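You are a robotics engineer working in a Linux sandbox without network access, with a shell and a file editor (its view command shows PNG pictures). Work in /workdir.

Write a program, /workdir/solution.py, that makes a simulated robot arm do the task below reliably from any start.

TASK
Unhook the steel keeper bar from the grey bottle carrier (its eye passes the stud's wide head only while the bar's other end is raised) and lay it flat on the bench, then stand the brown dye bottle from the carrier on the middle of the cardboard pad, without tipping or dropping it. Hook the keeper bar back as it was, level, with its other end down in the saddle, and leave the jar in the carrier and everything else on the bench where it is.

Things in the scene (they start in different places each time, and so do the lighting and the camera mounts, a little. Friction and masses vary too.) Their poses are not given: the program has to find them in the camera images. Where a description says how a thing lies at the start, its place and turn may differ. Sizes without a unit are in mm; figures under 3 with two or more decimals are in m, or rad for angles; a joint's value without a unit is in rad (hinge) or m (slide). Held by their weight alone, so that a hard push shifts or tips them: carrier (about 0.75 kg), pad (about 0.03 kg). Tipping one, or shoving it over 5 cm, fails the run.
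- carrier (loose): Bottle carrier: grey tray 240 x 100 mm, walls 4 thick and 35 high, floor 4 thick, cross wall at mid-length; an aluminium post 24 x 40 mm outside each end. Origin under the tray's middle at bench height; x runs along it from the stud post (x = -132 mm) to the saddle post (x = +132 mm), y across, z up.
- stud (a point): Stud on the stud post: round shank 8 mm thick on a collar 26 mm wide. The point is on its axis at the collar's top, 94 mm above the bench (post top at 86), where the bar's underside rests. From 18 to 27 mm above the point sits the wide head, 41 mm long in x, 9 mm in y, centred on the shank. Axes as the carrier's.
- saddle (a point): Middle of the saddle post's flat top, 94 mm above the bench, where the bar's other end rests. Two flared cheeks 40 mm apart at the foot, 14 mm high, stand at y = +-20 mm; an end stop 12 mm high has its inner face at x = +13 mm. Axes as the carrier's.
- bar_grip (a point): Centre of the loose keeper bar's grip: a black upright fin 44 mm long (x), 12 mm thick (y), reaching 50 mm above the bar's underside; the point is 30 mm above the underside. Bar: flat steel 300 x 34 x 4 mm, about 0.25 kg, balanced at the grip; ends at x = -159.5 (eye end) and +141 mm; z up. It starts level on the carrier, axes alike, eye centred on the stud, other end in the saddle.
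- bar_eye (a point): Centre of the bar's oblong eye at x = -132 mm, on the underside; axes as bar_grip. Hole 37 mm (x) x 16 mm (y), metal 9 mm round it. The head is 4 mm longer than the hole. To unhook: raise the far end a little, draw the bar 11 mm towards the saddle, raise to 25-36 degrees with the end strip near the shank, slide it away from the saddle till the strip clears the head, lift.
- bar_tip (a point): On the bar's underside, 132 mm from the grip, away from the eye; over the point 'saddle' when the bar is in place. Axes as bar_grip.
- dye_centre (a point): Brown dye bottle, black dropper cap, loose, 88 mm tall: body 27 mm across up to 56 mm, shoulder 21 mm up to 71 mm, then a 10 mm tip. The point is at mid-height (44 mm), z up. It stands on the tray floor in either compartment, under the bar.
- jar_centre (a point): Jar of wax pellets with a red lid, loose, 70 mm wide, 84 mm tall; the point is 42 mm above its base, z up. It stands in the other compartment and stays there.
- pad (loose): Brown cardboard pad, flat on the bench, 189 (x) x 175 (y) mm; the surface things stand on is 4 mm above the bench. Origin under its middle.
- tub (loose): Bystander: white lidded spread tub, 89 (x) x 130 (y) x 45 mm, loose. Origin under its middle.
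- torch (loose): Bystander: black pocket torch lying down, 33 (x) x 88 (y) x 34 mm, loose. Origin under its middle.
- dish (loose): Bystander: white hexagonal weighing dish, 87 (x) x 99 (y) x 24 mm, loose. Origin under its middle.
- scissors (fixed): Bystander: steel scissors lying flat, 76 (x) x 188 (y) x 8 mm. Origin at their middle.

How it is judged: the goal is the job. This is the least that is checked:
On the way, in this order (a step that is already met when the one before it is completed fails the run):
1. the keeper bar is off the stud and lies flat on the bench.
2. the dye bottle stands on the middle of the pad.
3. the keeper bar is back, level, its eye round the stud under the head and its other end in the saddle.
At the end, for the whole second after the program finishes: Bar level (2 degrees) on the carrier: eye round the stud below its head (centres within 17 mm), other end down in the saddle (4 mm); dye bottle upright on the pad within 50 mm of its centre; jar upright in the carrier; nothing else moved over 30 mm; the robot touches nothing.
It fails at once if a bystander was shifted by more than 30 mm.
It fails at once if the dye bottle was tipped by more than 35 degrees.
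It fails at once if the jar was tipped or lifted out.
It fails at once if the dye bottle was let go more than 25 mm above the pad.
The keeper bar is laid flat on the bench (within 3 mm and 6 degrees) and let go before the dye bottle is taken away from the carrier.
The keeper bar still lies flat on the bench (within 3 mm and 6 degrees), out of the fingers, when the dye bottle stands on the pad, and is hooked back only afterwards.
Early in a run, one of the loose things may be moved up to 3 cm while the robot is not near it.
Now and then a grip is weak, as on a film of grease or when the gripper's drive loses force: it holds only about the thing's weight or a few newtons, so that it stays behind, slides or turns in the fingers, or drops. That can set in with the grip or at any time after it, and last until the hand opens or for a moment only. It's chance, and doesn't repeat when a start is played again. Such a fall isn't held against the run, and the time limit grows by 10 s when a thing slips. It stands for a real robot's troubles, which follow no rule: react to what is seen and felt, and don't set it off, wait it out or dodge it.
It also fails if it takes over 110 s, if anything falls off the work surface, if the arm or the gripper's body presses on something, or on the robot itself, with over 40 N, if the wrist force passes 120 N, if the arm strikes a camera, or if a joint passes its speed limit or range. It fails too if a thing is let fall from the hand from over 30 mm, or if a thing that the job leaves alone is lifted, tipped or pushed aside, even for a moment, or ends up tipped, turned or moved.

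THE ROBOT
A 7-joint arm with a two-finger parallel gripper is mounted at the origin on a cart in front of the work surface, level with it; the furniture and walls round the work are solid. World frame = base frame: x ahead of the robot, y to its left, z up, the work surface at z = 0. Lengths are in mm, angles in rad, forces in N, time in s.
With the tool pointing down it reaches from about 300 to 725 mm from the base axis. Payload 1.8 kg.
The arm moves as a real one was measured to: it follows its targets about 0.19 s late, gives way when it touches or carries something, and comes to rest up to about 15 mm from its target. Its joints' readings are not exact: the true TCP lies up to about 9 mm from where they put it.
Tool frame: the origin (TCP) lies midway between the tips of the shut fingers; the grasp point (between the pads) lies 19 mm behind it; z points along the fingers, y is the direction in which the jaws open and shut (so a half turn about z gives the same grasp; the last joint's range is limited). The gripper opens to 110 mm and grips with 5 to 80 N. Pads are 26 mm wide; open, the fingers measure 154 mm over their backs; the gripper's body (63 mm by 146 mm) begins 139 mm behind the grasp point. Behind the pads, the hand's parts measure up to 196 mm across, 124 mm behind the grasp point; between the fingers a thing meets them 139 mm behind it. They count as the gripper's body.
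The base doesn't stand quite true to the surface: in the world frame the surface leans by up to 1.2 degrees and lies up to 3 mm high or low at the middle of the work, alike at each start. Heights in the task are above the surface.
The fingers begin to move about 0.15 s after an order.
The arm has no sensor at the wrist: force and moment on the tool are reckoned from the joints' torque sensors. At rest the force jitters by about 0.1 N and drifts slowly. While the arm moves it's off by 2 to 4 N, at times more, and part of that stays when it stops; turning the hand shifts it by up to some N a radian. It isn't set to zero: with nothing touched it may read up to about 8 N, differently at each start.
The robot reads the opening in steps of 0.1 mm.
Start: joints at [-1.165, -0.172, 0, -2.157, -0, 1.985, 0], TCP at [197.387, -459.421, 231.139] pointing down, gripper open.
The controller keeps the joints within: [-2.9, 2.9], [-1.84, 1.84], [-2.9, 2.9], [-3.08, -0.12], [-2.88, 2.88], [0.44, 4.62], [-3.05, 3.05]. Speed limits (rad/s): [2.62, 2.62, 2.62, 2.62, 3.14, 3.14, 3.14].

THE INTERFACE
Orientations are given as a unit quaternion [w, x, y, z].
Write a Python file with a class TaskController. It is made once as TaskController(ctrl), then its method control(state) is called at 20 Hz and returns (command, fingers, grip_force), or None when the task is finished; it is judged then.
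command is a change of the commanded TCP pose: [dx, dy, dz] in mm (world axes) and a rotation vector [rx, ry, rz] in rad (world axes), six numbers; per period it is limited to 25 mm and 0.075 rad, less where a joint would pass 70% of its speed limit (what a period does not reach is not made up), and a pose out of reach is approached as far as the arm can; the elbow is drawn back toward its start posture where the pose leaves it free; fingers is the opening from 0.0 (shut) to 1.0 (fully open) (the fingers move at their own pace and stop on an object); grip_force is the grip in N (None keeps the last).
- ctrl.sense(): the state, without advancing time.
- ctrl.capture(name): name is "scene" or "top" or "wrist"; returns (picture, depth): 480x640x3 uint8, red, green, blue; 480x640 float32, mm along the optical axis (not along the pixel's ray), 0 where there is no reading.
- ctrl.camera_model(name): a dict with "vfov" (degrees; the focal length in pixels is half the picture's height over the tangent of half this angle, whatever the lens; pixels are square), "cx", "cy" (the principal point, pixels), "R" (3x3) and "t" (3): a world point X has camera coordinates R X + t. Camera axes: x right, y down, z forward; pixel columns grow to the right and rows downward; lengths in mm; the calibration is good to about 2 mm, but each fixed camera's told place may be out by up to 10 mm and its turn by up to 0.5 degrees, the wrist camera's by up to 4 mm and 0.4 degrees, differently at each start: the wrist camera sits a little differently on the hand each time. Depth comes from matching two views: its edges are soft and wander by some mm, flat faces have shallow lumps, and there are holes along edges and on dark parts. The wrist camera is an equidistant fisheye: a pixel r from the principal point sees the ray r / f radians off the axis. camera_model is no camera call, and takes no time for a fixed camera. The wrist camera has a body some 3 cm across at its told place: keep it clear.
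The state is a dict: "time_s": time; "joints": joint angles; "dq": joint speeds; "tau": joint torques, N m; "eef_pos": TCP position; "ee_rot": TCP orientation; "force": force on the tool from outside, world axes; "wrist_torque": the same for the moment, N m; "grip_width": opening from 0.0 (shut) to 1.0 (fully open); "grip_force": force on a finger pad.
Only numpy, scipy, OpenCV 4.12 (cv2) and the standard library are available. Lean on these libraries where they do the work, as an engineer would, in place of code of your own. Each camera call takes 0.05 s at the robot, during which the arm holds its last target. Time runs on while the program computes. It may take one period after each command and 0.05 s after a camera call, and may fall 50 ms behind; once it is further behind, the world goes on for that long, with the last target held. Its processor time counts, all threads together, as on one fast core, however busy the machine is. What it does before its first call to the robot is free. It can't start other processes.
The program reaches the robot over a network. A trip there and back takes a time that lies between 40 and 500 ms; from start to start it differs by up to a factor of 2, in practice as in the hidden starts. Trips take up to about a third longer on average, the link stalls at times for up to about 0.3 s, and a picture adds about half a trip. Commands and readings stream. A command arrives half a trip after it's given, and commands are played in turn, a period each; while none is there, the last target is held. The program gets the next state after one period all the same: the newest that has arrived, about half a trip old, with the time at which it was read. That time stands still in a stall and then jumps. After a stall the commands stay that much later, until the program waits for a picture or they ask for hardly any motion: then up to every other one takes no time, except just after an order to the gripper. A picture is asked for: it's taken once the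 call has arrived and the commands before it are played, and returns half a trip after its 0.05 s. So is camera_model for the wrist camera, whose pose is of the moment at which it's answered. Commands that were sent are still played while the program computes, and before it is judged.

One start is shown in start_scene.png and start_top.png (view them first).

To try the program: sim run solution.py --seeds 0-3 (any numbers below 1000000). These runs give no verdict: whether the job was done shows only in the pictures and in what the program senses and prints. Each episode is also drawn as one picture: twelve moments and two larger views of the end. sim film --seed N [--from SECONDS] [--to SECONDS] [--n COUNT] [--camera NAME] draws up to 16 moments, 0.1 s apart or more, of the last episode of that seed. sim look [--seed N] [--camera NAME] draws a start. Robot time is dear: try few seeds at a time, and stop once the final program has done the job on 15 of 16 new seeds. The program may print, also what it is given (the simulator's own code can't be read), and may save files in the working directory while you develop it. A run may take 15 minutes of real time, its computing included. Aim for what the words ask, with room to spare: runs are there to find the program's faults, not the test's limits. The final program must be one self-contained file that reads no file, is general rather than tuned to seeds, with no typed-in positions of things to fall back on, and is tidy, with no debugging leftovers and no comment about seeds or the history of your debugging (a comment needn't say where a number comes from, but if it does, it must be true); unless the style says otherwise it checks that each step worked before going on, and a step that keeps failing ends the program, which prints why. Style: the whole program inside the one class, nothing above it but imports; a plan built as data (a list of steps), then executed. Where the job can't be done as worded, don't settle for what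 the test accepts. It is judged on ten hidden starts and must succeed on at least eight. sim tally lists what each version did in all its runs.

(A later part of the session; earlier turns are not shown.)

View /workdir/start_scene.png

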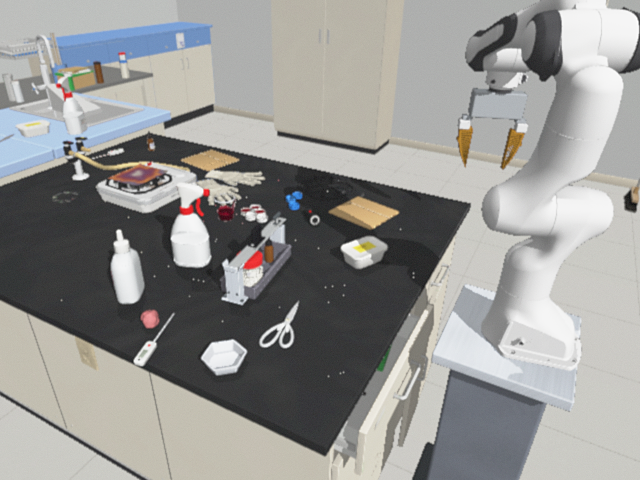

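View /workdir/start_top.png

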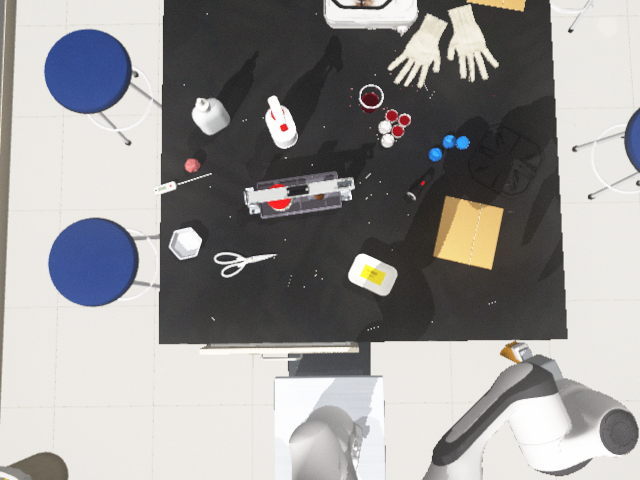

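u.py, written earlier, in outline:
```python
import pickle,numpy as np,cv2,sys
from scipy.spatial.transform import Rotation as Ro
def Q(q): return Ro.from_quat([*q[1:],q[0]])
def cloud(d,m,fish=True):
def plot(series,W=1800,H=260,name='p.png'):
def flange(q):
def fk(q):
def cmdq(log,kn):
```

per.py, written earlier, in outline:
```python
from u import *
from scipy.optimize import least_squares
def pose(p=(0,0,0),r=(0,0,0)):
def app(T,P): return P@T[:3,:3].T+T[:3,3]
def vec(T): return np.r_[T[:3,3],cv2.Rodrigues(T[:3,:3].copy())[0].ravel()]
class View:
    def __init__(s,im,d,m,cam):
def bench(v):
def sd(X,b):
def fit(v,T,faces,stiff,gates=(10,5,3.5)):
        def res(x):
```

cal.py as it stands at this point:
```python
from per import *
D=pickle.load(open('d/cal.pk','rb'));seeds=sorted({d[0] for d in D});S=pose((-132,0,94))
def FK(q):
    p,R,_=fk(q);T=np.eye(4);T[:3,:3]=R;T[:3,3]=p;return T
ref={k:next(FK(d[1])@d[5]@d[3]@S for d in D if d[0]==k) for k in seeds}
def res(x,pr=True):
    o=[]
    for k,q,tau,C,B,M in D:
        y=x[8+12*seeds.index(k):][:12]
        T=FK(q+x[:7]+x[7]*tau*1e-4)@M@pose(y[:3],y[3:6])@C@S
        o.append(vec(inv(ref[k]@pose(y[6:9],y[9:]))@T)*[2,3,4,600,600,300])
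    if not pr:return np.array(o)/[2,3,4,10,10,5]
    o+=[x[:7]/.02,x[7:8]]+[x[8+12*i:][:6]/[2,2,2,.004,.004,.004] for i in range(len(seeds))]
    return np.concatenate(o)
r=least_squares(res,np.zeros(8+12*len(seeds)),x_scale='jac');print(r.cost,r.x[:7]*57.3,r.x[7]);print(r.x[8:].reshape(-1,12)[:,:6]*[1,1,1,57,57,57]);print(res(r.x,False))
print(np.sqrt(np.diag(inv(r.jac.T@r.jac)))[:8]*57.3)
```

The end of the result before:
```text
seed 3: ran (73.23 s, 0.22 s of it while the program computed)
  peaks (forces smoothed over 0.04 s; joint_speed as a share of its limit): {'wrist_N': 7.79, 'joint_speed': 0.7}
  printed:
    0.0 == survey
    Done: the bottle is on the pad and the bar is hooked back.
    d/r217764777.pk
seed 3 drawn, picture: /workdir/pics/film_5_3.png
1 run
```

```bash
cd /workdir; cat > an.py <<'E'
from u import *
import importlib,solution,glob,os
from types import SimpleNamespace
TC=solution.TaskController
def load(fn=None):
    fn=fn or max(glob.glob('d/r*.pk'),key=os.path.getmtime);return pickle.load(open(fn,'rb'))
def mkview(p,s=None):
    class C:
        def capture(c,n):return p['im'],p['d']
        def sense(c):return p['st']
    s=s or TC(None);s.ctrl=C();s.state=p['st'];s.start_servo()
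    v,u=np.mgrid[:480,:640];pl=np.dstack([u-p['centre'][0],v-p['centre'][1]])/p['focal']
    if p['name']=='wrist': a=np.linalg.norm(pl,axis=2,keepdims=True);pl*=np.tan(a)/a
    s.lenses[p['name']]=SimpleNamespace(focal=p['focal'],centre=p['centre'],mount=p['mount'],fisheye=p['name']=='wrist',rays=np.dstack([pl,np.ones((480,640))]).astype('f4'))
    v=s.look(p['name'])
    if p['name']=='wrist': s.bench=s.fit_bench(v,v.pose[:2,3],300)
    s.bar,s.held,s.carrier=p['bar'],p['held'],p['carrier']
    return s,v
def track(log,t0=0,t1=200):
    s=TC(None);E=s.pose((150,0,14));n=len(log)
    t=np.array([l['st']['time_s'] for l in log]);M=[s.kinematics(l['st']['joints']+s.JOINT_OFFSET)[0]@E for l in log];G=np.array([l['goal']@E for l in log])
    e=[]
    for i in range(n):
        g=G[max(0,i-12):i+1];a,b=g[:-1,:3,3],g[1:,:3,3]
        if not len(a):e.append(np.zeros(3));continue
        k=np.clip(((M[i][:3,3]-a)*(b-a)).sum(1)/(((b-a)**2).sum(1)+1e-9),0,1);d=M[i][:3,3]-(a+k[:,None]*(b-a));e.append(d[np.linalg.norm(d,axis=1).argmin()])
    k=(t>t0)&(t<t1);e=np.array(e)
    plot([('eye cross-track',t[k],e.clip(-5,5)[k]),('goal z',t[k],np.c_[G[:,2,3],np.array(M)[:,2,3]][k]),('F',t[k],np.array([l['st']['force'] for l in log])[k]),('lag, width/10, gripF/10',t[k],np.array([(l['lag'],l['st']['grip_width']*11,l['st']['grip_force']/10) for l in log])[k]),('misfit',t[k],np.array([l['mis']*1e3 for l in log])[k])])
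def sheet(pics,name='m.png',c=5,k=.6):
    ims=[]
    for i,p in enumerate(pics):
        a=cv2.resize(p['im'][...,::-1],None,fx=k,fy=k,interpolation=cv2.INTER_AREA);cv2.putText(a,'%d %s %.1f'%(i,p['tag'],p['st']['time_s']),(3,14),0,.5,(0,255,255));ims.append(a)
    while len(ims)%c:ims.append(ims[0]*0)
    cv2.imwrite(name,np.vstack([np.hstack(ims[i:i+c]) for i in range(0,len(ims),c)]))
if __name__=='__main__':
    log,pics,x=load(sys.argv[1] if len(sys.argv)>1 and sys.argv[1]!='-' else None);track(log,*map(float,sys.argv[2:]));sheet(pics)
E
python3 an.py; cp d/r217764777.pk d/cal3.pk
```

View /workdir/p.png

View /workdir/m.png

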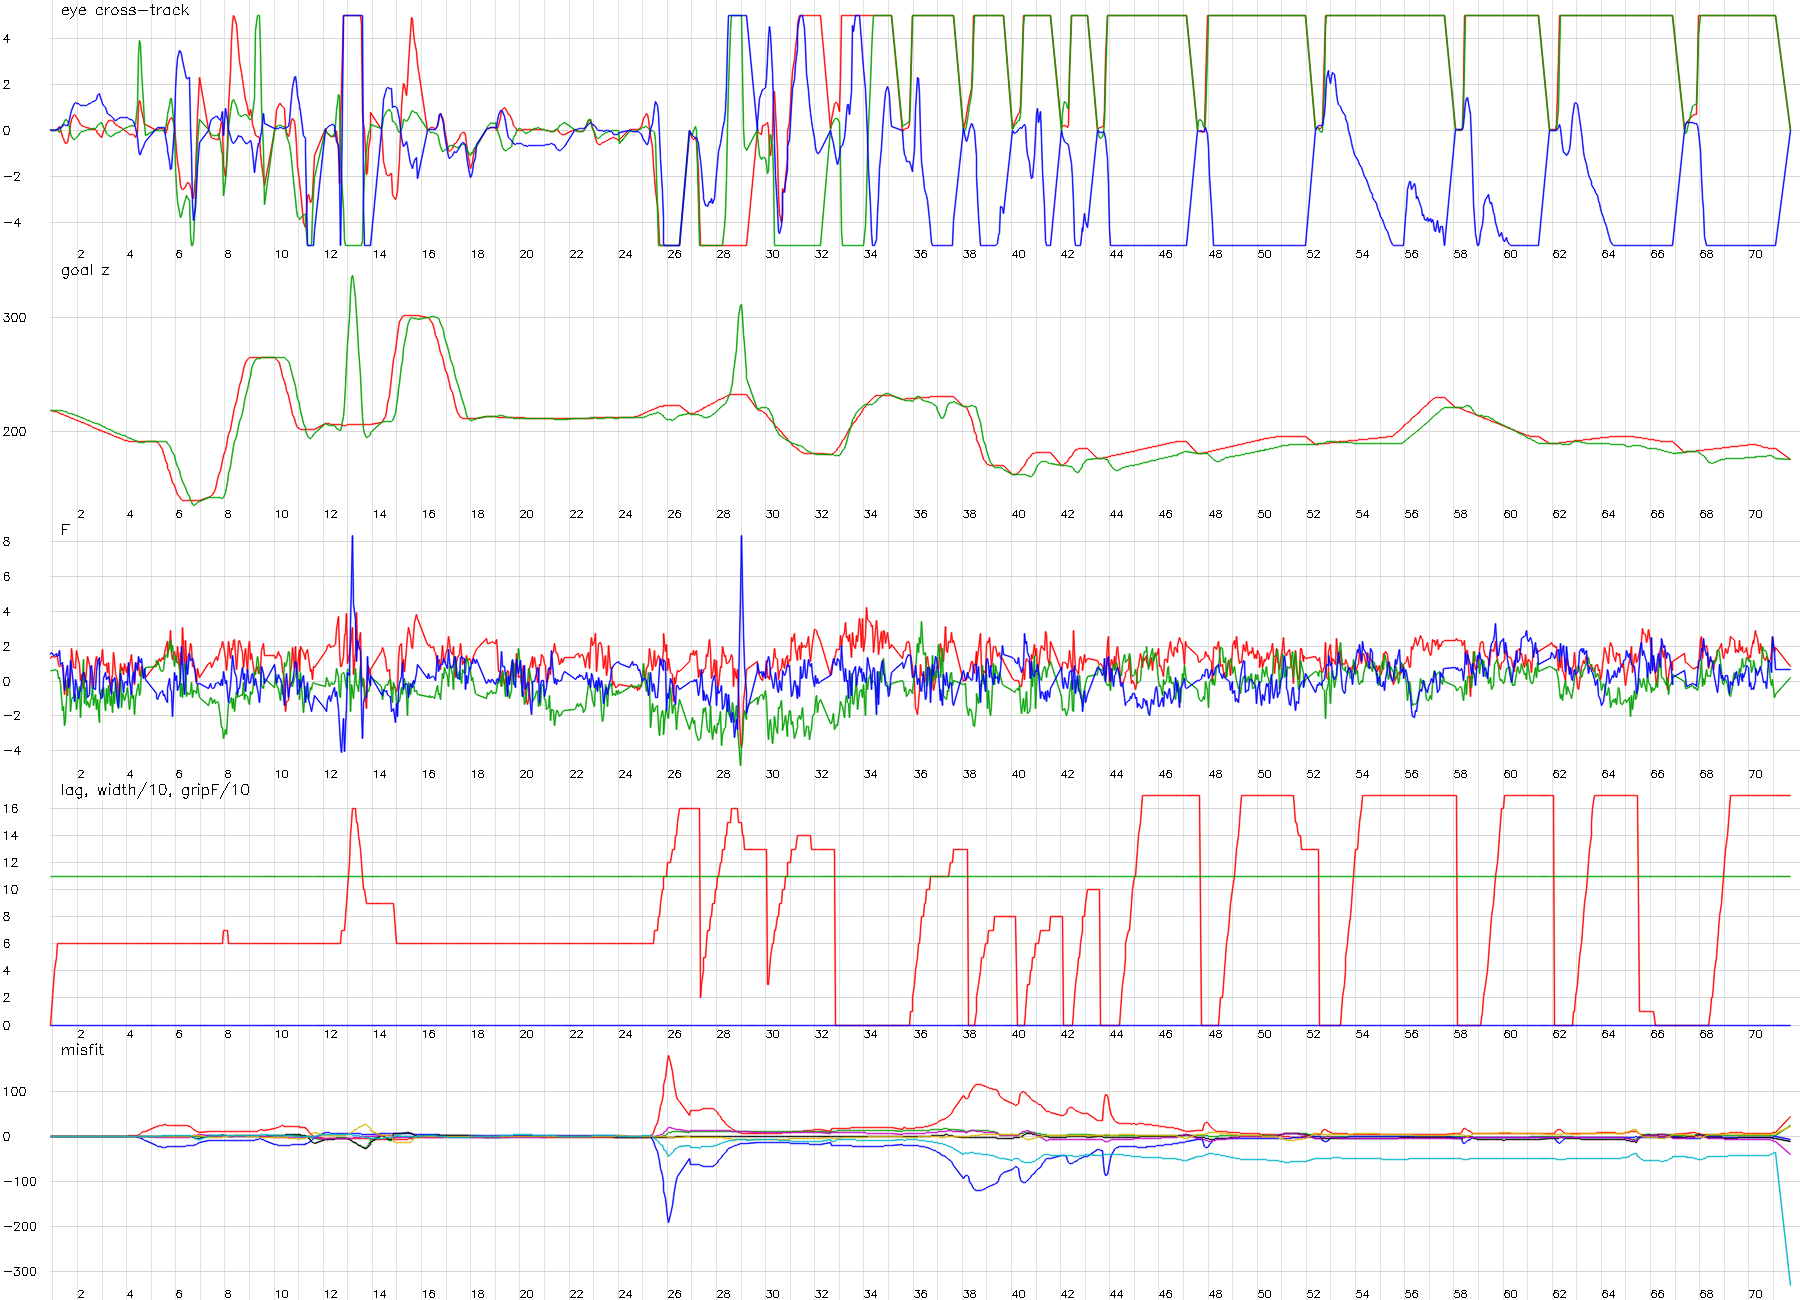

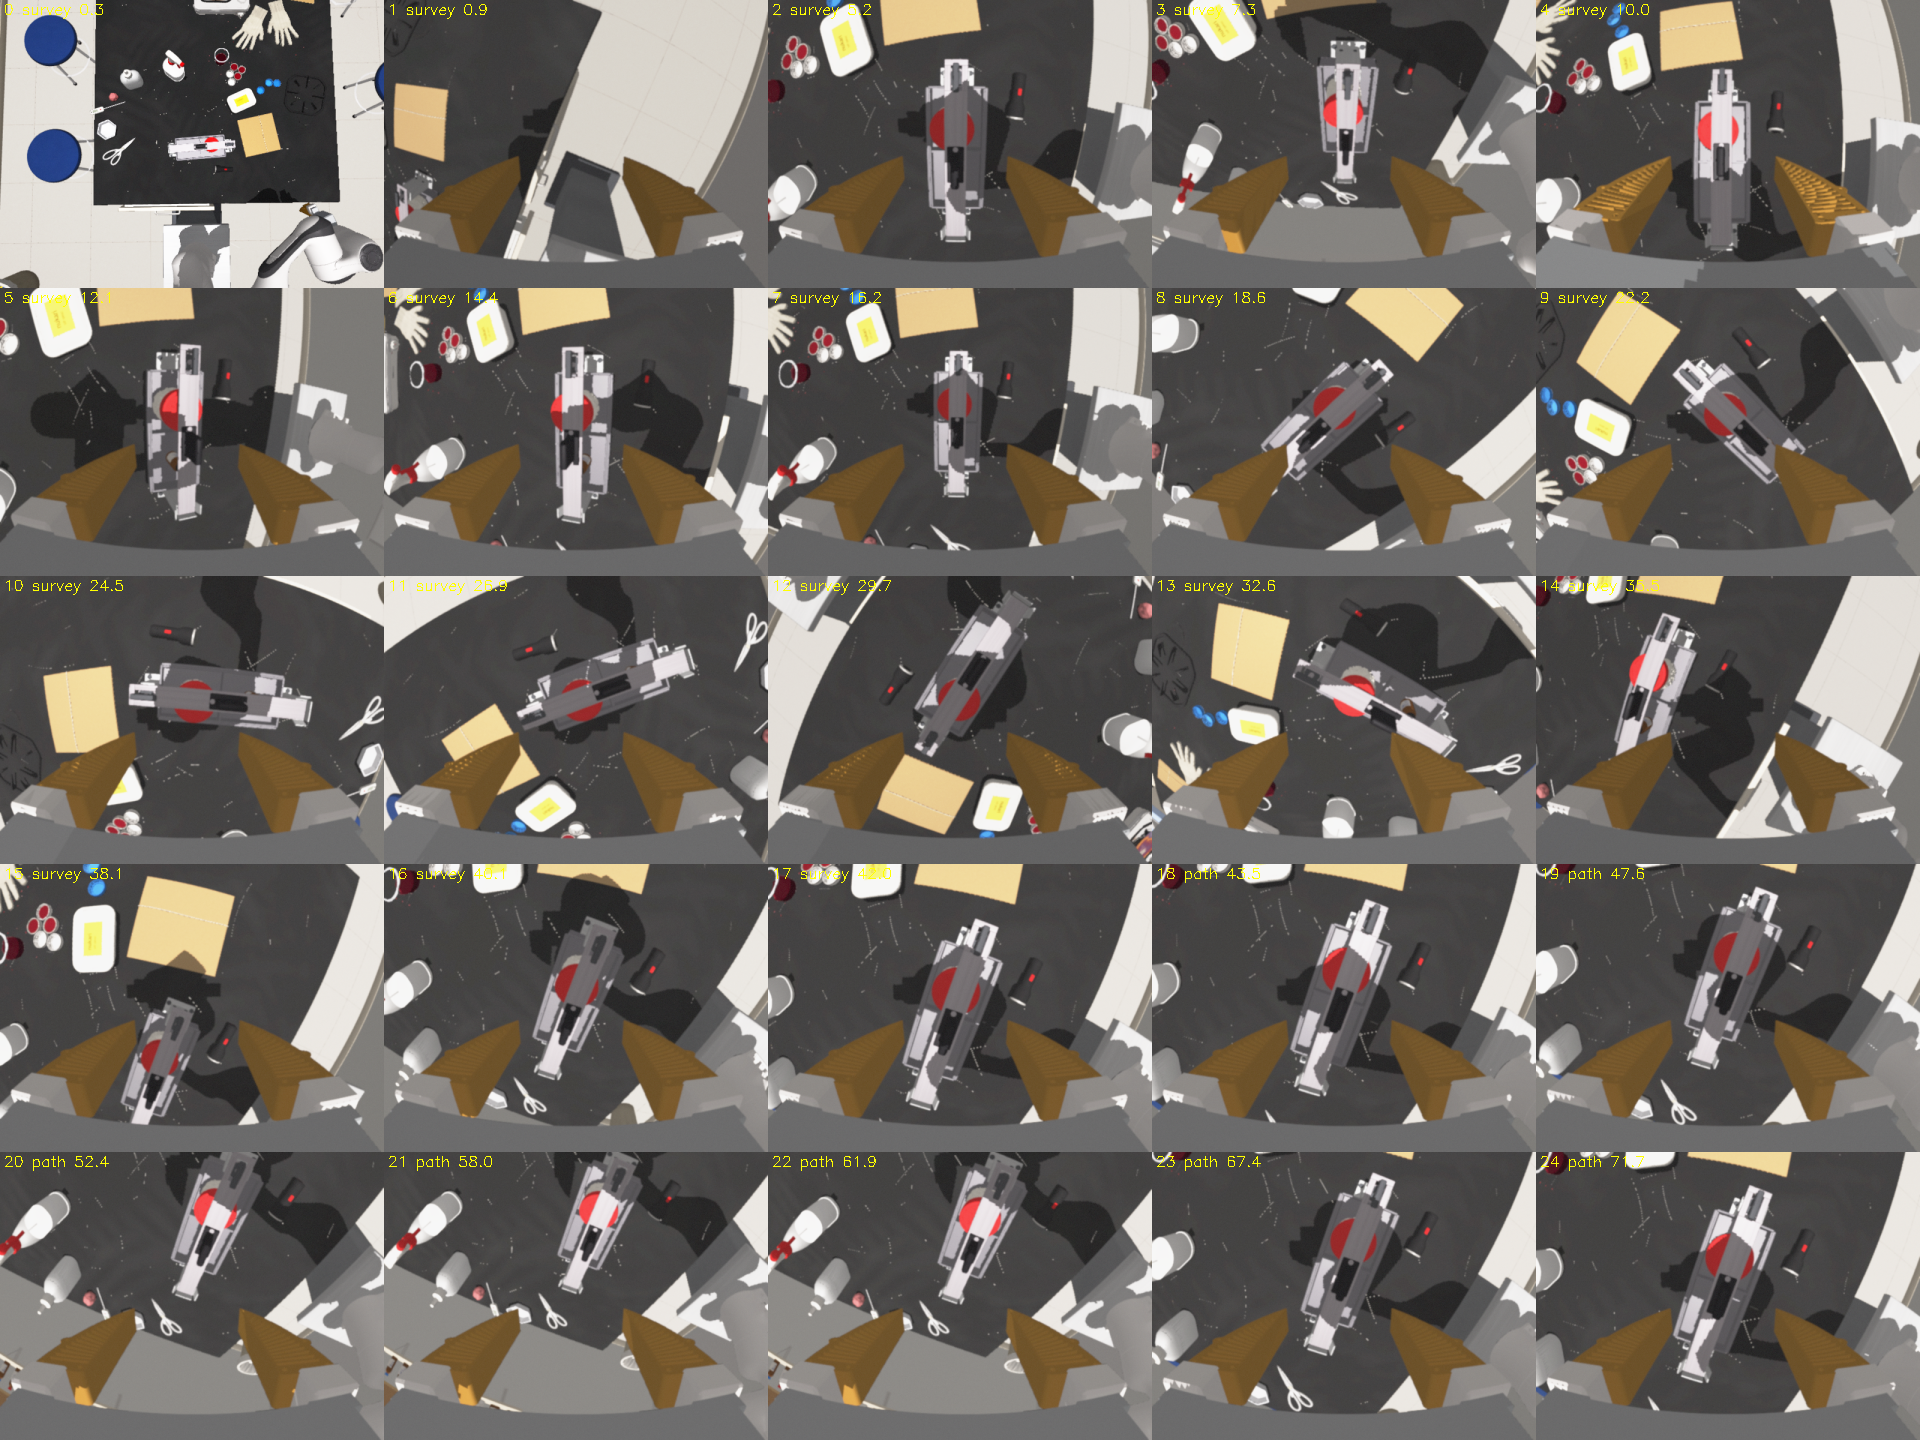

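```bash
cd /workdir; cat > t.py <<'E'
from an import *
log,pics,x=load('d/cal3.pk');np.set_printoptions(precision=3)
for a,l in zip(log,log[1:]):
    if 12<l['st']['time_s']<13.5: print('%.2f'%l['st']['time_s'],l['qm']-a['qm'],l['qc']-l['qm'],l['cmd'][0])
print(l['qm'])
E
python3 t.py
```

```text
12.09 [ 0.002 -0.002 -0.004 -0.002  0.002  0.002 -0.001] [ 0.01  -0.036 -0.022 -0.052  0.022  0.026 -0.017] [-2.668 -0.552 -1.103 -0.002 -0.024  0.001]
12.14 [ 0.001 -0.007 -0.003 -0.011  0.002  0.007 -0.001] [ 0.005 -0.084 -0.021 -0.127  0.024  0.062 -0.017] [-8.049 -0.279 -0.207 -0.001 -0.013 -0.001]
12.18 [-0.    -0.018 -0.003 -0.027  0.004  0.017 -0.001] [ 0.001 -0.121 -0.019 -0.185  0.025  0.086 -0.017] [-9.692 -0.325 -0.525  0.001 -0.011 -0.002]
12.26 [-0.001 -0.031 -0.004 -0.047  0.006  0.031 -0.002] [-0.004 -0.146 -0.016 -0.223  0.026  0.1   -0.017] [-9.696 -0.496 -0.937  0.002 -0.015 -0.003]
12.30 [-0.002 -0.044 -0.004 -0.066  0.007  0.044 -0.003] [-0.008 -0.159 -0.013 -0.242  0.025  0.105 -0.017] [-8.867 -0.164 -1.248  0.002 -0.02  -0.002]
12.35 [-0.003 -0.051 -0.004 -0.075  0.008  0.051 -0.004] [-0.011 -0.168 -0.01  -0.252  0.026  0.112 -0.019] [-6.059 -0.056 -1.041  0.003 -0.032 -0.002]
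12.39 [-0.004 -0.051 -0.004 -0.075  0.008  0.052 -0.004] [-0.014 -0.178 -0.009 -0.262  0.03   0.135 -0.023] [-0.666 -0.23   0.008  0.005 -0.052 -0.001]
12.44 [-0.004 -0.052 -0.003 -0.075  0.008  0.053 -0.005] [-0.016 -0.189 -0.009 -0.272  0.033  0.15  -0.027] [-3.321 -0.504 -0.023  0.004 -0.047 -0.001]
12.50 [-0.004 -0.053 -0.003 -0.075  0.008  0.054 -0.006] [-0.016 -0.2   -0.009 -0.282  0.036  0.163 -0.031] [-4.714 -0.609  0.27   0.003 -0.046 -0.001]
12.56 [-0.004 -0.053 -0.003 -0.075  0.009  0.055 -0.007] [-0.016 -0.207 -0.01  -0.287  0.038  0.171 -0.035] [-4.582 -0.605  0.169  0.003 -0.045 -0.001]
12.61 [-0.004 -0.054 -0.004 -0.075  0.009  0.056 -0.008] [-0.015 -0.208 -0.011 -0.283  0.04   0.172 -0.038] [-4.224 -0.559  0.174  0.003 -0.041 -0.001]
12.66 [-0.004 -0.055 -0.004 -0.075  0.01   0.057 -0.009] [-0.013 -0.208 -0.013 -0.279  0.041  0.173 -0.041] [-4.5   -0.576  0.267  0.003 -0.043 -0.001]
12.71 [-0.003 -0.055 -0.005 -0.075  0.011  0.058 -0.01 ] [-0.012 -0.209 -0.014 -0.275  0.043  0.173 -0.044] [-4.764 -0.573  0.28   0.003 -0.044 -0.001]
12.75 [-0.003 -0.056 -0.005 -0.075  0.011  0.059 -0.012] [-0.01  -0.211 -0.016 -0.272  0.045  0.172 -0.048] [-4.982 -0.554  0.319  0.003 -0.045 -0.001]
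12.81 [-0.002 -0.053 -0.006 -0.071  0.011  0.055 -0.012] [-0.007 -0.181 -0.016 -0.229  0.044  0.151 -0.048] [ 1.843 -0.663  1.605  0.004 -0.03   0.001]
12.85 [-0.001 -0.047 -0.006 -0.062  0.011  0.049 -0.012] [-0.005 -0.138 -0.014 -0.174  0.041  0.121 -0.045] [ 4.166 -0.724  1.472  0.004 -0.018  0.001]
12.90 [-0.    -0.045 -0.006 -0.06   0.011  0.047 -0.012] [-0.005 -0.161 -0.015 -0.199  0.042  0.13  -0.048] [-10.659  -0.073  -1.099   0.001  -0.042  -0.001]
12.95 [ 0.    -0.044 -0.007 -0.058  0.011  0.046 -0.013] [-0.003 -0.165 -0.017 -0.2    0.044  0.131 -0.051] [-4.996 -0.237 -0.11   0.003 -0.038 -0.   ]
12.99 [ 0.    -0.044 -0.007 -0.057  0.012  0.045 -0.013] [-0.    -0.164 -0.018 -0.196  0.045  0.128 -0.052] [-4.153  0.17  -0.028  0.003 -0.034  0.   ]
13.05 [ 0.    -0.042 -0.007 -0.055  0.012  0.044 -0.014] [ 0.003 -0.159 -0.02  -0.187  0.046  0.122 -0.053] [-3.275  0.349  0.196  0.003 -0.033  0.001]
13.11 [ 0.    -0.041 -0.007 -0.052  0.012  0.042 -0.015] [ 0.007 -0.149 -0.022 -0.172  0.046  0.114 -0.053] [-1.986  0.465  0.396  0.004 -0.029  0.001]
13.16 [ 0.    -0.037 -0.006 -0.047  0.012  0.038 -0.014] [ 0.012 -0.125 -0.023 -0.143  0.044  0.098 -0.049] [ 0.759  0.451  0.491  0.004 -0.019  0.001]
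13.20 [ 0.001 -0.031 -0.005 -0.039  0.011  0.031 -0.013] [ 0.015 -0.09  -0.022 -0.103  0.04   0.076 -0.043] [ 3.045 -0.171  0.435  0.004 -0.008  0.001]
13.24 [ 0.001 -0.023 -0.005 -0.029  0.008  0.023 -0.01 ] [ 0.016 -0.053 -0.02  -0.063  0.033  0.054 -0.035] [ 3.68  -0.514 -0.208  0.002  0.001  0.   ]
13.31 [ 0.001 -0.014 -0.003 -0.018  0.005  0.014 -0.006] [ 0.015 -0.022 -0.016 -0.029  0.027  0.034 -0.027] [ 3.344 -0.497 -0.383  0.     0.007  0.   ]
13.36 [ 0.001 -0.007 -0.002 -0.009  0.002  0.007 -0.003] [ 0.013 -0.006 -0.013 -0.01   0.022  0.021 -0.022] [ 1.162 -0.142 -0.555 -0.001  0.006  0.   ]
13.40 [ 0.001 -0.002 -0.001 -0.002  0.     0.002 -0.001] [ 0.012 -0.002 -0.011 -0.005  0.02   0.014 -0.019] [-0.362  0.177 -0.069 -0.001  0.004  0.001]
13.45 [ 0.     0.001 -0.     0.001 -0.    -0.001  0.   ] [ 0.008  0.01  -0.008  0.014  0.01  -0.015 -0.011] [-2.795 -0.678 -1.353 -0.001  0.025 -0.001]
[-0.162 -0.075  0.077 -2.122  0.024  2.045  1.44 ]
```

```bash
cd /workdir; cat > t.py <<'E'
from an import *
log,pics,x=load('d/cal3.pk');np.set_printoptions(precision=3)
for i,l in enumerate(log):
    if 12.3<l['st']['time_s']<14 or 28.2<l['st']['time_s']<29.5: print('%.2f'%l['st']['time_s'],l['st']['joints'],log[i-6]['qm'],l['st']['eef_pos'].round(),log[i-6]['goal'][:3,3].round())
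E
python3 t.py
```

```text
12.35 [-0.145  0.577  0.108 -1.156 -0.106  1.333  1.441] [-0.141  0.58   0.104 -1.15  -0.102  1.331  1.437] [577. -62. 219.] [577. -64. 216.]
12.39 [-0.145  0.577  0.108 -1.155 -0.106  1.333  1.441] [-0.139  0.578  0.1   -1.152 -0.1    1.333  1.436] [577. -62. 219.] [578. -61. 221.]
12.44 [-0.145  0.576  0.108 -1.156 -0.105  1.333  1.44 ] [-0.138  0.571  0.097 -1.163 -0.097  1.34   1.435] [577. -62. 219.] [577. -61. 221.]
12.50 [-0.145  0.57   0.107 -1.168 -0.103  1.342  1.44 ] [-0.138  0.553  0.094 -1.19  -0.094  1.357  1.434] [577. -62. 218.] [576. -61. 221.]
12.56 [-0.145  0.554  0.104 -1.195 -0.1    1.363  1.44 ] [-0.139  0.522  0.09  -1.237 -0.088  1.388  1.432] [577. -62. 217.] [575. -61. 221.]
12.61 [-0.145  0.531  0.1   -1.234 -0.096  1.389  1.438] [-0.142  0.479  0.086 -1.302 -0.081  1.432  1.429] [576. -62. 215.] [572. -62. 221.]
12.66 [-0.145  0.501  0.096 -1.283 -0.091  1.423  1.437] [-0.145  0.428  0.082 -1.377 -0.073  1.483  1.425] [574. -62. 214.] [568. -62. 221.]
12.71 [-0.147  0.463  0.092 -1.338 -0.085  1.468  1.435] [-0.148  0.377  0.078 -1.452 -0.066  1.535  1.421] [575. -63. 215.] [564. -63. 221.]
12.75 [-0.149  0.426  0.089 -1.384 -0.079  1.513  1.431] [-0.152  0.325  0.075 -1.527 -0.058  1.588  1.416] [578. -63. 218.] [560. -63. 221.]
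12.81 [-0.154  0.368  0.085 -1.448 -0.068  1.587  1.425] [-0.156  0.272  0.072 -1.602 -0.05   1.642  1.41 ] [587. -65. 227.] [555. -64. 221.]
12.85 [-0.158  0.321  0.082 -1.493 -0.06   1.641  1.418] [-0.16   0.219  0.069 -1.677 -0.041  1.698  1.403] [594. -66. 237.] [551. -64. 221.]
12.90 [-0.164  0.261  0.077 -1.546 -0.049  1.706  1.409] [-0.165  0.165  0.065 -1.752 -0.032  1.754  1.395] [603. -69. 253.] [546. -65. 221.]
12.95 [-0.169  0.197  0.073 -1.598 -0.037  1.767  1.399] [-0.168  0.11   0.061 -1.827 -0.022  1.811  1.386] [610. -71. 271.] [542. -65. 221.]
12.99 [-0.174  0.143  0.068 -1.643 -0.028  1.815  1.389] [-0.172  0.055  0.057 -1.902 -0.012  1.869  1.375] [613. -74. 287.] [537. -66. 221.]
13.05 [-0.178  0.067  0.062 -1.706 -0.014  1.881  1.375] [-0.175 -0.001  0.051 -1.977 -0.     1.927  1.364] [616. -76. 309.] [533. -66. 221.]
13.11 [-0.181 -0.008  0.054 -1.773  0.001  1.946  1.36 ] [-0.177 -0.054  0.046 -2.048  0.011  1.983  1.352] [617. -79. 330.] [528. -67. 220.]
13.16 [-0.183 -0.068  0.047 -1.832  0.013  1.993  1.347] [-0.178 -0.1    0.04  -2.11   0.022  2.031  1.34 ] [613. -80. 342.] [524. -67. 220.]
13.20 [-0.184 -0.113  0.042 -1.884  0.023  2.022  1.337] [-0.178 -0.146  0.033 -2.169  0.033  2.079  1.328] [605. -80. 345.] [519. -68. 220.]
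13.24 [-0.184 -0.151  0.037 -1.94   0.031  2.043  1.329] [-0.178 -0.19   0.027 -2.228  0.044  2.125  1.315] [594. -80. 340.] [515. -68. 220.]
13.31 [-0.184 -0.203  0.03  -2.036  0.043  2.094  1.315] [-0.178 -0.234  0.02  -2.284  0.055  2.171  1.302] [579. -79. 325.] [510. -69. 220.]
13.36 [-0.184 -0.237  0.025 -2.111  0.054  2.144  1.302] [-0.177 -0.276  0.013 -2.339  0.068  2.215  1.287] [570. -79. 312.] [506. -69. 220.]
13.40 [-0.184 -0.265  0.021 -2.174  0.063  2.187  1.291] [-0.177 -0.317  0.007 -2.391  0.08   2.256  1.273] [561. -78. 299.] [501. -70. 220.]
13.45 [-0.184 -0.297  0.015 -2.25   0.075  2.233  1.277] [-0.177 -0.354  0.001 -2.438  0.092  2.294  1.258] [550. -78. 283.] [497. -70. 220.]
13.51 [-0.184 -0.333  0.008 -2.338  0.09   2.28   1.259] [-0.176 -0.384 -0.005 -2.477  0.103  2.325  1.246] [532. -76. 261.] [494. -70. 220.]
13.56 [-0.184 -0.361  0.002 -2.409  0.101  2.315  1.245] [-0.175 -0.407 -0.009 -2.505  0.111  2.348  1.236] [517. -75. 243.] [491. -71. 220.]
13.61 [-0.183 -0.384 -0.004 -2.466  0.11   2.343  1.233] [-0.174 -0.421 -0.013 -2.523  0.116  2.363  1.229] [504. -74. 228.] [490. -71. 220.]
13.66 [-0.182 -0.4   -0.009 -2.506  0.115  2.363  1.225] [-0.173 -0.428 -0.015 -2.532  0.118  2.37   1.226] [495. -73. 218.] [489. -71. 220.]
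13.69 [-0.181 -0.407 -0.011 -2.522  0.117  2.37   1.222] [-0.172 -0.429 -0.016 -2.534  0.118  2.371  1.226] [490. -73. 214.] [488. -71. 220.]
13.76 [-0.18  -0.414 -0.012 -2.536  0.119  2.373  1.22 ] [-0.171 -0.429 -0.017 -2.534  0.118  2.37   1.226] [486. -72. 210.] [488. -71. 220.]
13.80 [-0.179 -0.415 -0.013 -2.536  0.119  2.373  1.22 ] [-0.172 -0.427 -0.016 -2.532  0.118  2.369  1.226] [486. -72. 210.] [488. -71. 220.]
13.84 [-0.178 -0.415 -0.013 -2.535  0.119  2.373  1.22 ] [-0.172 -0.426 -0.016 -2.53   0.117  2.367  1.227] [487. -71. 211.] [488. -71. 220.]
13.91 [-0.177 -0.415 -0.012 -2.53   0.119  2.371  1.22 ] [-0.172 -0.424 -0.015 -2.529  0.117  2.366  1.227] [488. -71. 213.] [488. -71. 220.]
13.94 [-0.177 -0.415 -0.012 -2.528  0.119  2.369  1.221] [-0.172 -0.424 -0.015 -2.528  0.117  2.365  1.228] [489. -71. 214.] [488. -71. 220.]
28.26 [ 1.27   0.531 -1.722 -1.959  0.608  1.783  3.042] [-0.197 -0.019 -0.02  -1.948 -0.007  1.939  3.868] [ 532. -102.  230.] [ 541. -120.  239.]
28.31 [ 1.26   0.579 -1.737 -1.958  0.654  1.756  3.045] [-0.198 -0.021 -0.02  -1.948 -0.008  1.938  3.901] [ 531. -101.  231.] [ 541. -121.  239.]
28.35 [ 1.249  0.622 -1.75  -1.956  0.692  1.73   3.046] [-0.199 -0.022 -0.02  -1.949 -0.008  1.938  3.934] [ 530. -101.  232.] [ 541. -121.  240.]
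28.40 [ 1.235  0.675 -1.767 -1.954  0.74   1.696  3.048] [-0.2   -0.024 -0.02  -1.949 -0.008  1.937  3.967] [ 529. -101.  233.] [ 540. -122.  241.]
28.46 [ 1.216  0.741 -1.789 -1.95   0.798  1.649  3.05 ] [-0.201 -0.025 -0.02  -1.949 -0.008  1.936  3.999] [ 528. -101.  235.] [ 540. -123.  241.]
28.51 [ 1.197  0.801 -1.81  -1.945  0.85   1.604  3.052] [-0.202 -0.027 -0.02  -1.95  -0.008  1.935  4.032] [ 527. -100.  237.] [ 539. -123.  242.]
28.56 [ 1.175  0.862 -1.835 -1.941  0.905  1.552  3.053] [-0.204 -0.028 -0.02  -1.95  -0.008  1.934  4.065] [526. -99. 239.] [ 539. -124.  242.]
28.61 [ 1.15   0.926 -1.863 -1.936  0.964  1.494  3.054] [-0.205 -0.03  -0.02  -1.95  -0.008  1.934  4.098] [526. -98. 243.] [ 538. -124.  243.]
28.64 [ 1.131  0.969 -1.884 -1.932  1.005  1.45   3.055] [-0.206 -0.031 -0.02  -1.951 -0.008  1.933  4.131] [525. -97. 246.] [ 538. -125.  244.]
28.71 [ 1.087  1.056 -1.932 -1.926  1.091  1.354  3.056] [-0.207 -0.033 -0.02  -1.951 -0.008  1.932  4.163] [526. -95. 254.] [ 537. -125.  244.]
28.74 [ 1.061  1.1   -1.96  -1.922  1.136  1.302  3.056] [-0.208 -0.034 -0.02  -1.951 -0.008  1.931  4.193] [526. -94. 259.] [ 537. -126.  245.]
28.80 [ 1.01   1.178 -2.015 -1.917  1.217  1.205  3.056] [-0.209 -0.035 -0.02  -1.952 -0.008  1.931  4.218] [527. -94. 271.] [ 536. -126.  245.]
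28.86 [ 0.949  1.256 -2.079 -1.911  1.304  1.1    3.056] [-0.209 -0.036 -0.02  -1.952 -0.008  1.931  4.237] [528. -94. 285.] [ 536. -127.  246.]
28.91 [ 0.891  1.322 -2.14  -1.907  1.379  1.009  3.056] [-0.21  -0.036 -0.02  -1.952 -0.008  1.931  4.249] [530. -96. 299.] [ 536. -127.  246.]
28.96 [ 0.834  1.383 -2.195 -1.901  1.441  0.932  3.056] [-0.21  -0.036 -0.02  -1.952 -0.008  1.931  4.256] [530. -99. 310.] [ 536. -127.  246.]
29.00 [ 0.798  1.428 -2.227 -1.894  1.473  0.889  3.055] [-0.209 -0.036 -0.02  -1.952 -0.007  1.931  4.258] [ 529. -103.  313.] [ 536. -127.  246.]
29.06 [ 0.769  1.487 -2.247 -1.885  1.498  0.863  3.052] [-0.209 -0.036 -0.019 -1.952 -0.007  1.931  4.258] [ 530. -108.  305.] [ 536. -127.  246.]
29.11 [ 0.76   1.537 -2.247 -1.878  1.515  0.858  3.052] [-0.209 -0.036 -0.019 -1.952 -0.007  1.932  4.258] [ 533. -109.  291.] [ 536. -127.  246.]
29.13 [ 0.758  1.562 -2.246 -1.876  1.523  0.858  3.052] [-0.209 -0.036 -0.019 -1.952 -0.007  1.932  4.258] [ 535. -109.  283.] [ 536. -127.  246.]
29.21 [ 0.76   1.631 -2.24  -1.871  1.542  0.858  3.052] [-0.209 -0.036 -0.019 -1.952 -0.007  1.932  4.257] [ 538. -107.  259.] [ 536. -127.  246.]
29.23 [ 0.761  1.644 -2.239 -1.87   1.544  0.858  3.052] [-0.209 -0.036 -0.018 -1.952 -0.007  1.932  4.257] [ 538. -106.  254.] [ 536. -127.  246.]
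```

```bash
cd /workdir; cat > t.py <<'E'
from an import *
import time
log,pics,x=load('d/cal3.pk');out=[]
s,v=mkview(pics[2]);B=s.find_bar(v,s.bar);C=B@s.pose((0,0,-94));S=s.pose(s.STUD)
f=lambda T:np.r_[T[:3,3],np.degrees(s.turn(np.eye(4),T))]
for i,p in enumerate(pics[2:],2):
    s,v=mkview(p);s.carrier=C;s.bar=B;t0=time.time()
    try:s.find_carrier(v)
    except s.Failed as e:print(i,e);continue
    t1=time.time();b=s.find_bar(v,B@s.pose((20,20,0)));print(i,f(inv(C@S)@s.carrier@S) if (inv:=np.linalg.inv) else 0,None if b is None else f(inv(s.carrier@S)@b@s.pose((-132,0,0))),round(t1-t0,2),round(time.time()-t1,2))
    out.append((3,p['st']['joints'],p['st']['tau'],inv(v.pose)@s.carrier,b,pickle.load(open('d/cal.pk','rb'))[0][5]))
pickle.dump(out,open('d/calb.pk','wb'));print(pics[2]['mount'][:3,3])
E
OMP_NUM_THREADS=1 python3 t.py; sed -i "s/^D=pickle.load(open('d\/cal.pk','rb'));/D=pickle.load(open('d\/cal.pk','rb'))+pickle.load(open('d\/calb.pk','rb'));/; s/r=least_squares(res,/r=least_squares(res,loss='soft_l1',x0=/" cal.py; python3 cal.py
```

```text
2 [-0.45 -0.34  0.76 -0.71  0.03  0.03] [ 0.46  0.35 -0.75  0.71 -0.03 -0.03] 0.07 0.06
3 [-8.26  7.92 -6.12  0.49  0.22 -0.52] None 0.07 0.04
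4 [ 6.65 -6.49  3.25 -1.28 -0.23  0.7 ] [-1.79  0.6  -1.34 -0.46 -0.01 -0.19] 0.07 0.06
5 [-3.57 -2.4  -0.31 -0.84  0.36 -0.66] [-0.11  1.02 -0.17  2.83 -0.03  0.29] 0.07 0.04
6 [-0.58  2.62  3.86 -1.38  0.08 -0.15] [ 0.89 -0.62 -0.55 -1.29 -0.13 -0.07] 0.06 0.05
7 [-5.66 -0.44  2.26 -0.77  0.12 -0.34] [ 0.19  0.25 -0.86 -0.22  0.05  0.09] 0.07 0.03
8 [-2.33 -0.84  0.8  -0.56 -0.12  0.07] [ 0.75  0.95 -0.62  1.79  0.16 -0.38] 0.07 0.07
9 [-3.18  0.73  1.45 -0.75  0.33  0.07] [ 0.4  -0.79 -0.72 -2.33  0.27  0.24] 0.07 0.06
10 [-3.23  1.12  0.47 -0.59  0.42 -0.05] None 0.07 0.06
11 [-2.55  5.93 -1.91 -0.02  0.13 -0.07] [-0.57 -0.77 -0.36 -1.96  0.11 -0.09] 0.07 0.08
12 [-1.08 13.93  2.61  0.16 -0.07 -2.06] [-1.92 -0.77 -0.94 -2.42  0.07  0.09] 0.08 0.08
13 [ 2.12 11.53 -4.35  0.5  -0.29 -0.03] [-0.11 -1.34  0.15 -1.6   0.05 -0.1 ] 0.07 0.05
14 [-2.27  9.02 -3.95  0.31 -0.31 -0.18] [ 0.3  -1.   -0.52 -1.38  0.09 -0.26] 0.06 0.06
15 [-2.32 -0.02 -3.71 -0.35 -0.64 -0.44] [ 0.56  0.45 -0.68  1.54  0.18 -0.1 ] 0.06 0.06
16 [-4.11  2.64 -3.2  -0.13 -0.17 -0.18] [ 0.93  0.81 -0.74  1.09 -0.15 -0.11] 0.07 0.06
17 [ 2.8  -2.15  0.27 -0.73 -0.13  0.17] [ 0.28  0.87 -0.65  1.93 -0.06 -0.15] 0.07 0.08
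18 [-0.84 -2.2   1.03 -0.87 -0.29  0.22] [-0.18  0.53 -0.46  1.81  0.08  0.06] 0.08 0.08
19 [-1.18  0.49 -0.19 -0.48  0.04 -0.06] [ 0.37  0.72 -0.46  1.33  0.1  -0.09] 0.07 0.06
20 [-5.55  4.85 -3.01  0.09 -0.08 -0.23] [ 1.04  0.81 -0.95  1.95 -0.08  0.03] 0.07 0.05
21 [-7.05  6.02 -3.97  0.18  0.05 -0.48] [ 0.71  0.67 -0.93  0.89 -0.08  0.2 ] 0.07 0.04
22 [-7.04  5.81 -3.99  0.17 -0.   -0.4 ] [ 0.73 -0.17 -0.89 -0.7   0.02  1.3 ] 0.07 0.05
23 [-3.43 -1.03  1.53 -0.74 -0.25 -0.04] [ 0.62  0.92 -0.55  1.37  0.08 -0.12] 0.07 0.06
24 [-0.56 -3.55  2.26 -1.04 -0.35  0.11] [-0.48  0.47 -0.42  0.88  0.06  0.06] 0.07 0.08
[  82.5     9.86 -222.37]
191.4291596204069 [-0.    0.33  0.04  0.18  1.29 -0.75 -0.47] -0.24441968485505
[[ 0.61 -3.63  2.48 -0.12  0.15  0.03]
 [ 1.22 -2.37  1.32  0.01  0.16  0.03]
 [ 0.66  0.58  3.08  0.15  0.24 -0.01]]
[[ 0.14 -0.93  1.59 -0.11  0.23 -0.18]
 [-0.14  0.09 -0.    0.    0.01  0.01]
 [ 0.16  0.12 -0.03  0.01 -0.   -0.01]
 [-0.16  0.11 -0.    0.   -0.01 -0.02]
 [-0.38 -0.29  0.02  0.05 -0.21  0.16]
 [-0.03  0.21 -0.08  0.    0.01 -0.05]
 [ 0.45  0.04 -0.21  0.01 -0.01  0.07]
 [ 2.36 -0.03  0.67 -0.01 -0.    0.04]
 [-0.34 -0.12  0.03  0.01  0.03 -0.01]
 [ 0.18 -0.11 -0.07  0.03  0.07 -0.07]
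 [ 0.56  0.18 -0.09  0.   -0.05  0.06]
 [-0.54  0.57  0.07 -0.06 -0.15  0.02]
 [-0.59 -0.24 -0.25  0.02  0.05 -0.05]
 [ 1.77  0.18 -0.54  0.04 -0.04 -0.05]
 [-2.58  1.69  0.18  0.18 -0.07 -0.1 ]
 [ 5.04 -0.99 -0.33 -0.03  0.05  0.29]
 [ 0.34  0.31 -0.12  0.1   0.09 -0.42]
 [-0.63  1.99  1.84 -0.68  0.27 -0.3 ]
 [-0.24  0.88  0.8   0.02  0.05 -0.08]
 [-1.2  -0.23 -0.34  0.04  0.01  0.04]
 [ 0.24  0.86  0.12  0.1   0.13  0.07]
 [ 0.51 -0.13 -0.62  0.12  0.04 -0.06]
 [ 0.48  0.05  0.33  0.    0.02  0.04]
 [-0.26  1.29  1.94 -0.26  0.07 -0.67]
 [ 4.76 -0.36 -0.02 -0.01  0.01  0.55]
 [ 0.4   1.28 -0.1  -0.13  0.11  0.12]
 [-0.82 -2.47 -0.79 -0.12 -0.34 -0.42]
 [-1.01 -0.5  -0.98  0.08 -0.05  0.01]
 [ 2.45 -0.7  -0.81  0.1   0.15  0.01]
 [-1.2  -0.21 -0.57  0.03 -0.02  0.07]
 [ 1.19  0.66 -1.07  0.2   0.12  0.02]
 [ 0.49 -0.66  0.65 -0.05 -0.25  0.23]
 [-0.06  0.2   0.4  -0.03 -0.16  0.09]
 [-0.77  0.08  0.36 -0.04 -0.22  0.06]
 [-0.58 -1.19  0.61 -0.13 -0.27  0.05]
 [-0.4  -1.76  0.39 -0.18 -0.18 -0.04]]
[ 1.15  0.05  0.06  0.08  0.05  0.07  0.17 14.9 ]
```

```bash
cd /workdir; cat > cal2.py <<'E'
from per import *
D=pickle.load(open('d/cal.pk','rb'))+pickle.load(open('d/calb.pk','rb'));seeds=sorted({d[0] for d in D});S=pose((-132,0,94))
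L={0:np.array([l[0]['joints'] for l in pickle.load(open('d/ex0.pk','rb'))[0]]),1:np.array([l[0]['joints'] for l in pickle.load(open('d/ex1.pk','rb'))[0]]),3:np.array([l['st']['joints'] for l in pickle.load(open('d/cal3.pk','rb'))[0]])}
def FK(q):
    p,R,_=fk(q);T=np.eye(4);T[:3,:3]=R;T[:3,3]=p;return T
ref={k:next(FK(d[1])@d[5]@d[3]@S for d in D if d[0]==k) for k in seeds}
for eps in (.0005,.002,.005,.02):
  SS=[]
  for d in D:
    Qs=L[d[0]];i=np.linalg.norm(Qs-d[1],axis=1).argmin();s=np.zeros(7)
    for dq in np.diff(np.vstack([Qs[:i],d[1]]),axis=0): s=np.clip(s+dq/eps,-1,1)
    SS.append(s)
  def res(x,pr=True):
    o=[]
    for (k,q,tau,C,B,M),s in zip(D,SS):
        y=x[21+12*seeds.index(k):][:12]
        T=FK(q+x[:7]+x[7:14]*(tau-[0,-35,0,25,0,3,0])*1e-4+x[14:21]*s)@M@pose(y[:3],y[3:6])@C@S
        o.append(vec(inv(ref[k]@pose(y[6:9],y[9:]))@T)*[2,3,4,600,600,300])
    if not pr:return np.array(o)/[2,3,4,10,10,5]
    o+=[x[:7]/.02,x[7:14]/5,x[14:21]/.005]+[x[21+12*i:][:6]/[2,2,2,.004,.004,.004] for i in range(len(seeds))]
    return np.concatenate(o)
  r=least_squares(res,np.zeros(21+12*len(seeds)),x_scale='jac',loss='soft_l1',max_nfev=40);print(eps,r.cost,r.x[:7]*57.3,r.x[7:14],r.x[14:21]*1000);print(r.x[21:].reshape(-1,12)[:,:6]*[1,1,1,57,57,57]);print(res(r.x,False).std(0))
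  if eps==.002:print(res(r.x,False))
E
OMP_NUM_THREADS=1 python3 cal2.py
```

```text
0.0005 169.51075389640636 [-0.    0.34  0.04 -0.13  1.23 -0.52 -0.52] [-2.07 -0.18 -1.94 -5.33 -0.18  1.7  -0.12] [ 0.09 -0.28  0.28 -0.08 -0.02 -0.89 -0.37]
[[ 0.11 -3.32  3.24 -0.13  0.11  0.03]
 [ 0.73 -1.31  2.01  0.08  0.27  0.02]
 [ 0.22  0.35  3.48  0.13  0.28  0.03]]
[1.41 0.72 0.63 0.12 0.14 0.18]
0.002 170.31755363444975 [-0.    0.37  0.04 -0.14  1.23 -0.51 -0.51] [-2.14 -0.15 -2.4  -5.95  0.67  1.66  0.24] [ 0.13 -0.01  0.46  0.39  0.02 -0.6  -0.27]
[[ 0.36 -3.42  2.86 -0.14  0.16  0.02]
 [ 1.1  -1.64  1.54  0.04  0.34  0.04]
 [ 0.14  0.36  3.38  0.13  0.3   0.03]]
[1.42 0.77 0.56 0.12 0.14 0.18]
[[ 0.13 -1.09  0.98 -0.09  0.25 -0.14]
 [-0.08  0.47 -0.28  0.05  0.01  0.02]
 [-0.07  0.25 -0.12  0.02  0.   -0.03]
 [-0.08  0.01  0.14 -0.01 -0.02 -0.02]
 [-0.37 -0.08  0.03  0.06 -0.15  0.07]
 [ 0.04  0.05 -0.2  -0.02  0.01 -0.01]
 [ 0.51 -0.14  0.06 -0.02 -0.02  0.11]
 [ 2.39 -0.17  0.35 -0.    0.01  0.08]
 [-0.29  0.04 -0.08  0.03  0.02 -0.02]
 [ 0.16 -0.53  0.09 -0.02  0.09 -0.07]
 [ 0.79  0.29 -0.11  0.02 -0.07  0.09]
 [-0.89  0.63  0.09 -0.08 -0.15 -0.03]
 [-0.58 -0.12 -0.32  0.04  0.05 -0.03]
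 [ 1.84  0.6  -0.7   0.07 -0.06 -0.02]
 [-2.5   1.3   0.29  0.14 -0.04 -0.13]
 [ 5.   -1.06 -0.21 -0.03  0.01  0.35]
 [-0.03  0.01  0.01  0.06  0.1  -0.46]
 [-0.33  2.45  1.54 -0.64  0.27 -0.26]
 [-0.15  0.54  0.68  0.    0.04 -0.04]
 [-1.21  0.64 -0.73  0.09  0.04 -0.  ]
 [ 0.1   0.83  0.02  0.03  0.07  0.08]
 [ 0.09  0.08 -0.81 -0.   -0.04 -0.08]
 [ 0.24  0.07  0.21 -0.14 -0.02  0.01]
 [ 0.15  0.1   1.    0.07  0.15 -0.27]
 [ 4.35 -0.26 -0.07  0.05  0.07  0.6 ]
 [-0.3   1.09 -0.06 -0.06  0.28  0.16]
 [-0.12 -2.03 -1.19 -0.06 -0.36 -0.35]
 [-0.9  -0.65 -0.93  0.05 -0.02  0.01]
 [ 2.76 -0.42 -0.68  0.11  0.15  0.02]
 [-0.89 -0.56 -0.28 -0.04 -0.01  0.09]
 [ 1.18  0.11 -0.66  0.11  0.16  0.04]
 [ 0.87 -0.61  0.59 -0.03 -0.23  0.17]
 [ 0.02 -0.11  0.52 -0.05 -0.13  0.05]
 [-0.69  0.18  0.55 -0.03 -0.22  0.02]
 [-0.61 -0.34  0.38 -0.06 -0.27 -0.  ]
 [ 0.01 -1.17  0.17 -0.12 -0.19  0.02]]
0.005 171.44347937747577 [ 0.    0.36  0.02 -0.14  1.21 -0.51 -0.5 ] [-1.68 -0.15 -2.39 -6.03  2.56  0.56 -0.62] [ 0.05  0.1   0.45  0.5  -0.14 -0.42 -0.06]
[[ 0.55 -3.4   2.88 -0.13  0.2   0.02]
 [ 1.08 -1.85  1.48  0.02  0.31  0.05]
 [ 0.11  0.33  3.51  0.13  0.31  0.02]]
[1.41 0.77 0.57 0.13 0.14 0.18]
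0.02 169.02276956350207 [-0.    0.34  0.03 -0.07  1.24 -0.55 -0.52] [ 2.57 -0.06 -1.58 -5.3   2.   -0.96 -1.2 ] [-1.31  0.36 -0.4   0.63 -0.3  -0.1   0.16]
[[ 0.64 -3.42  1.9  -0.13  0.14  0.03]
 [ 0.91 -1.92  1.19  0.05  0.16 -0.01]
 [ 0.16  0.38  3.45  0.13  0.29  0.04]]
[1.38 0.79 0.6  0.13 0.14 0.17]
```

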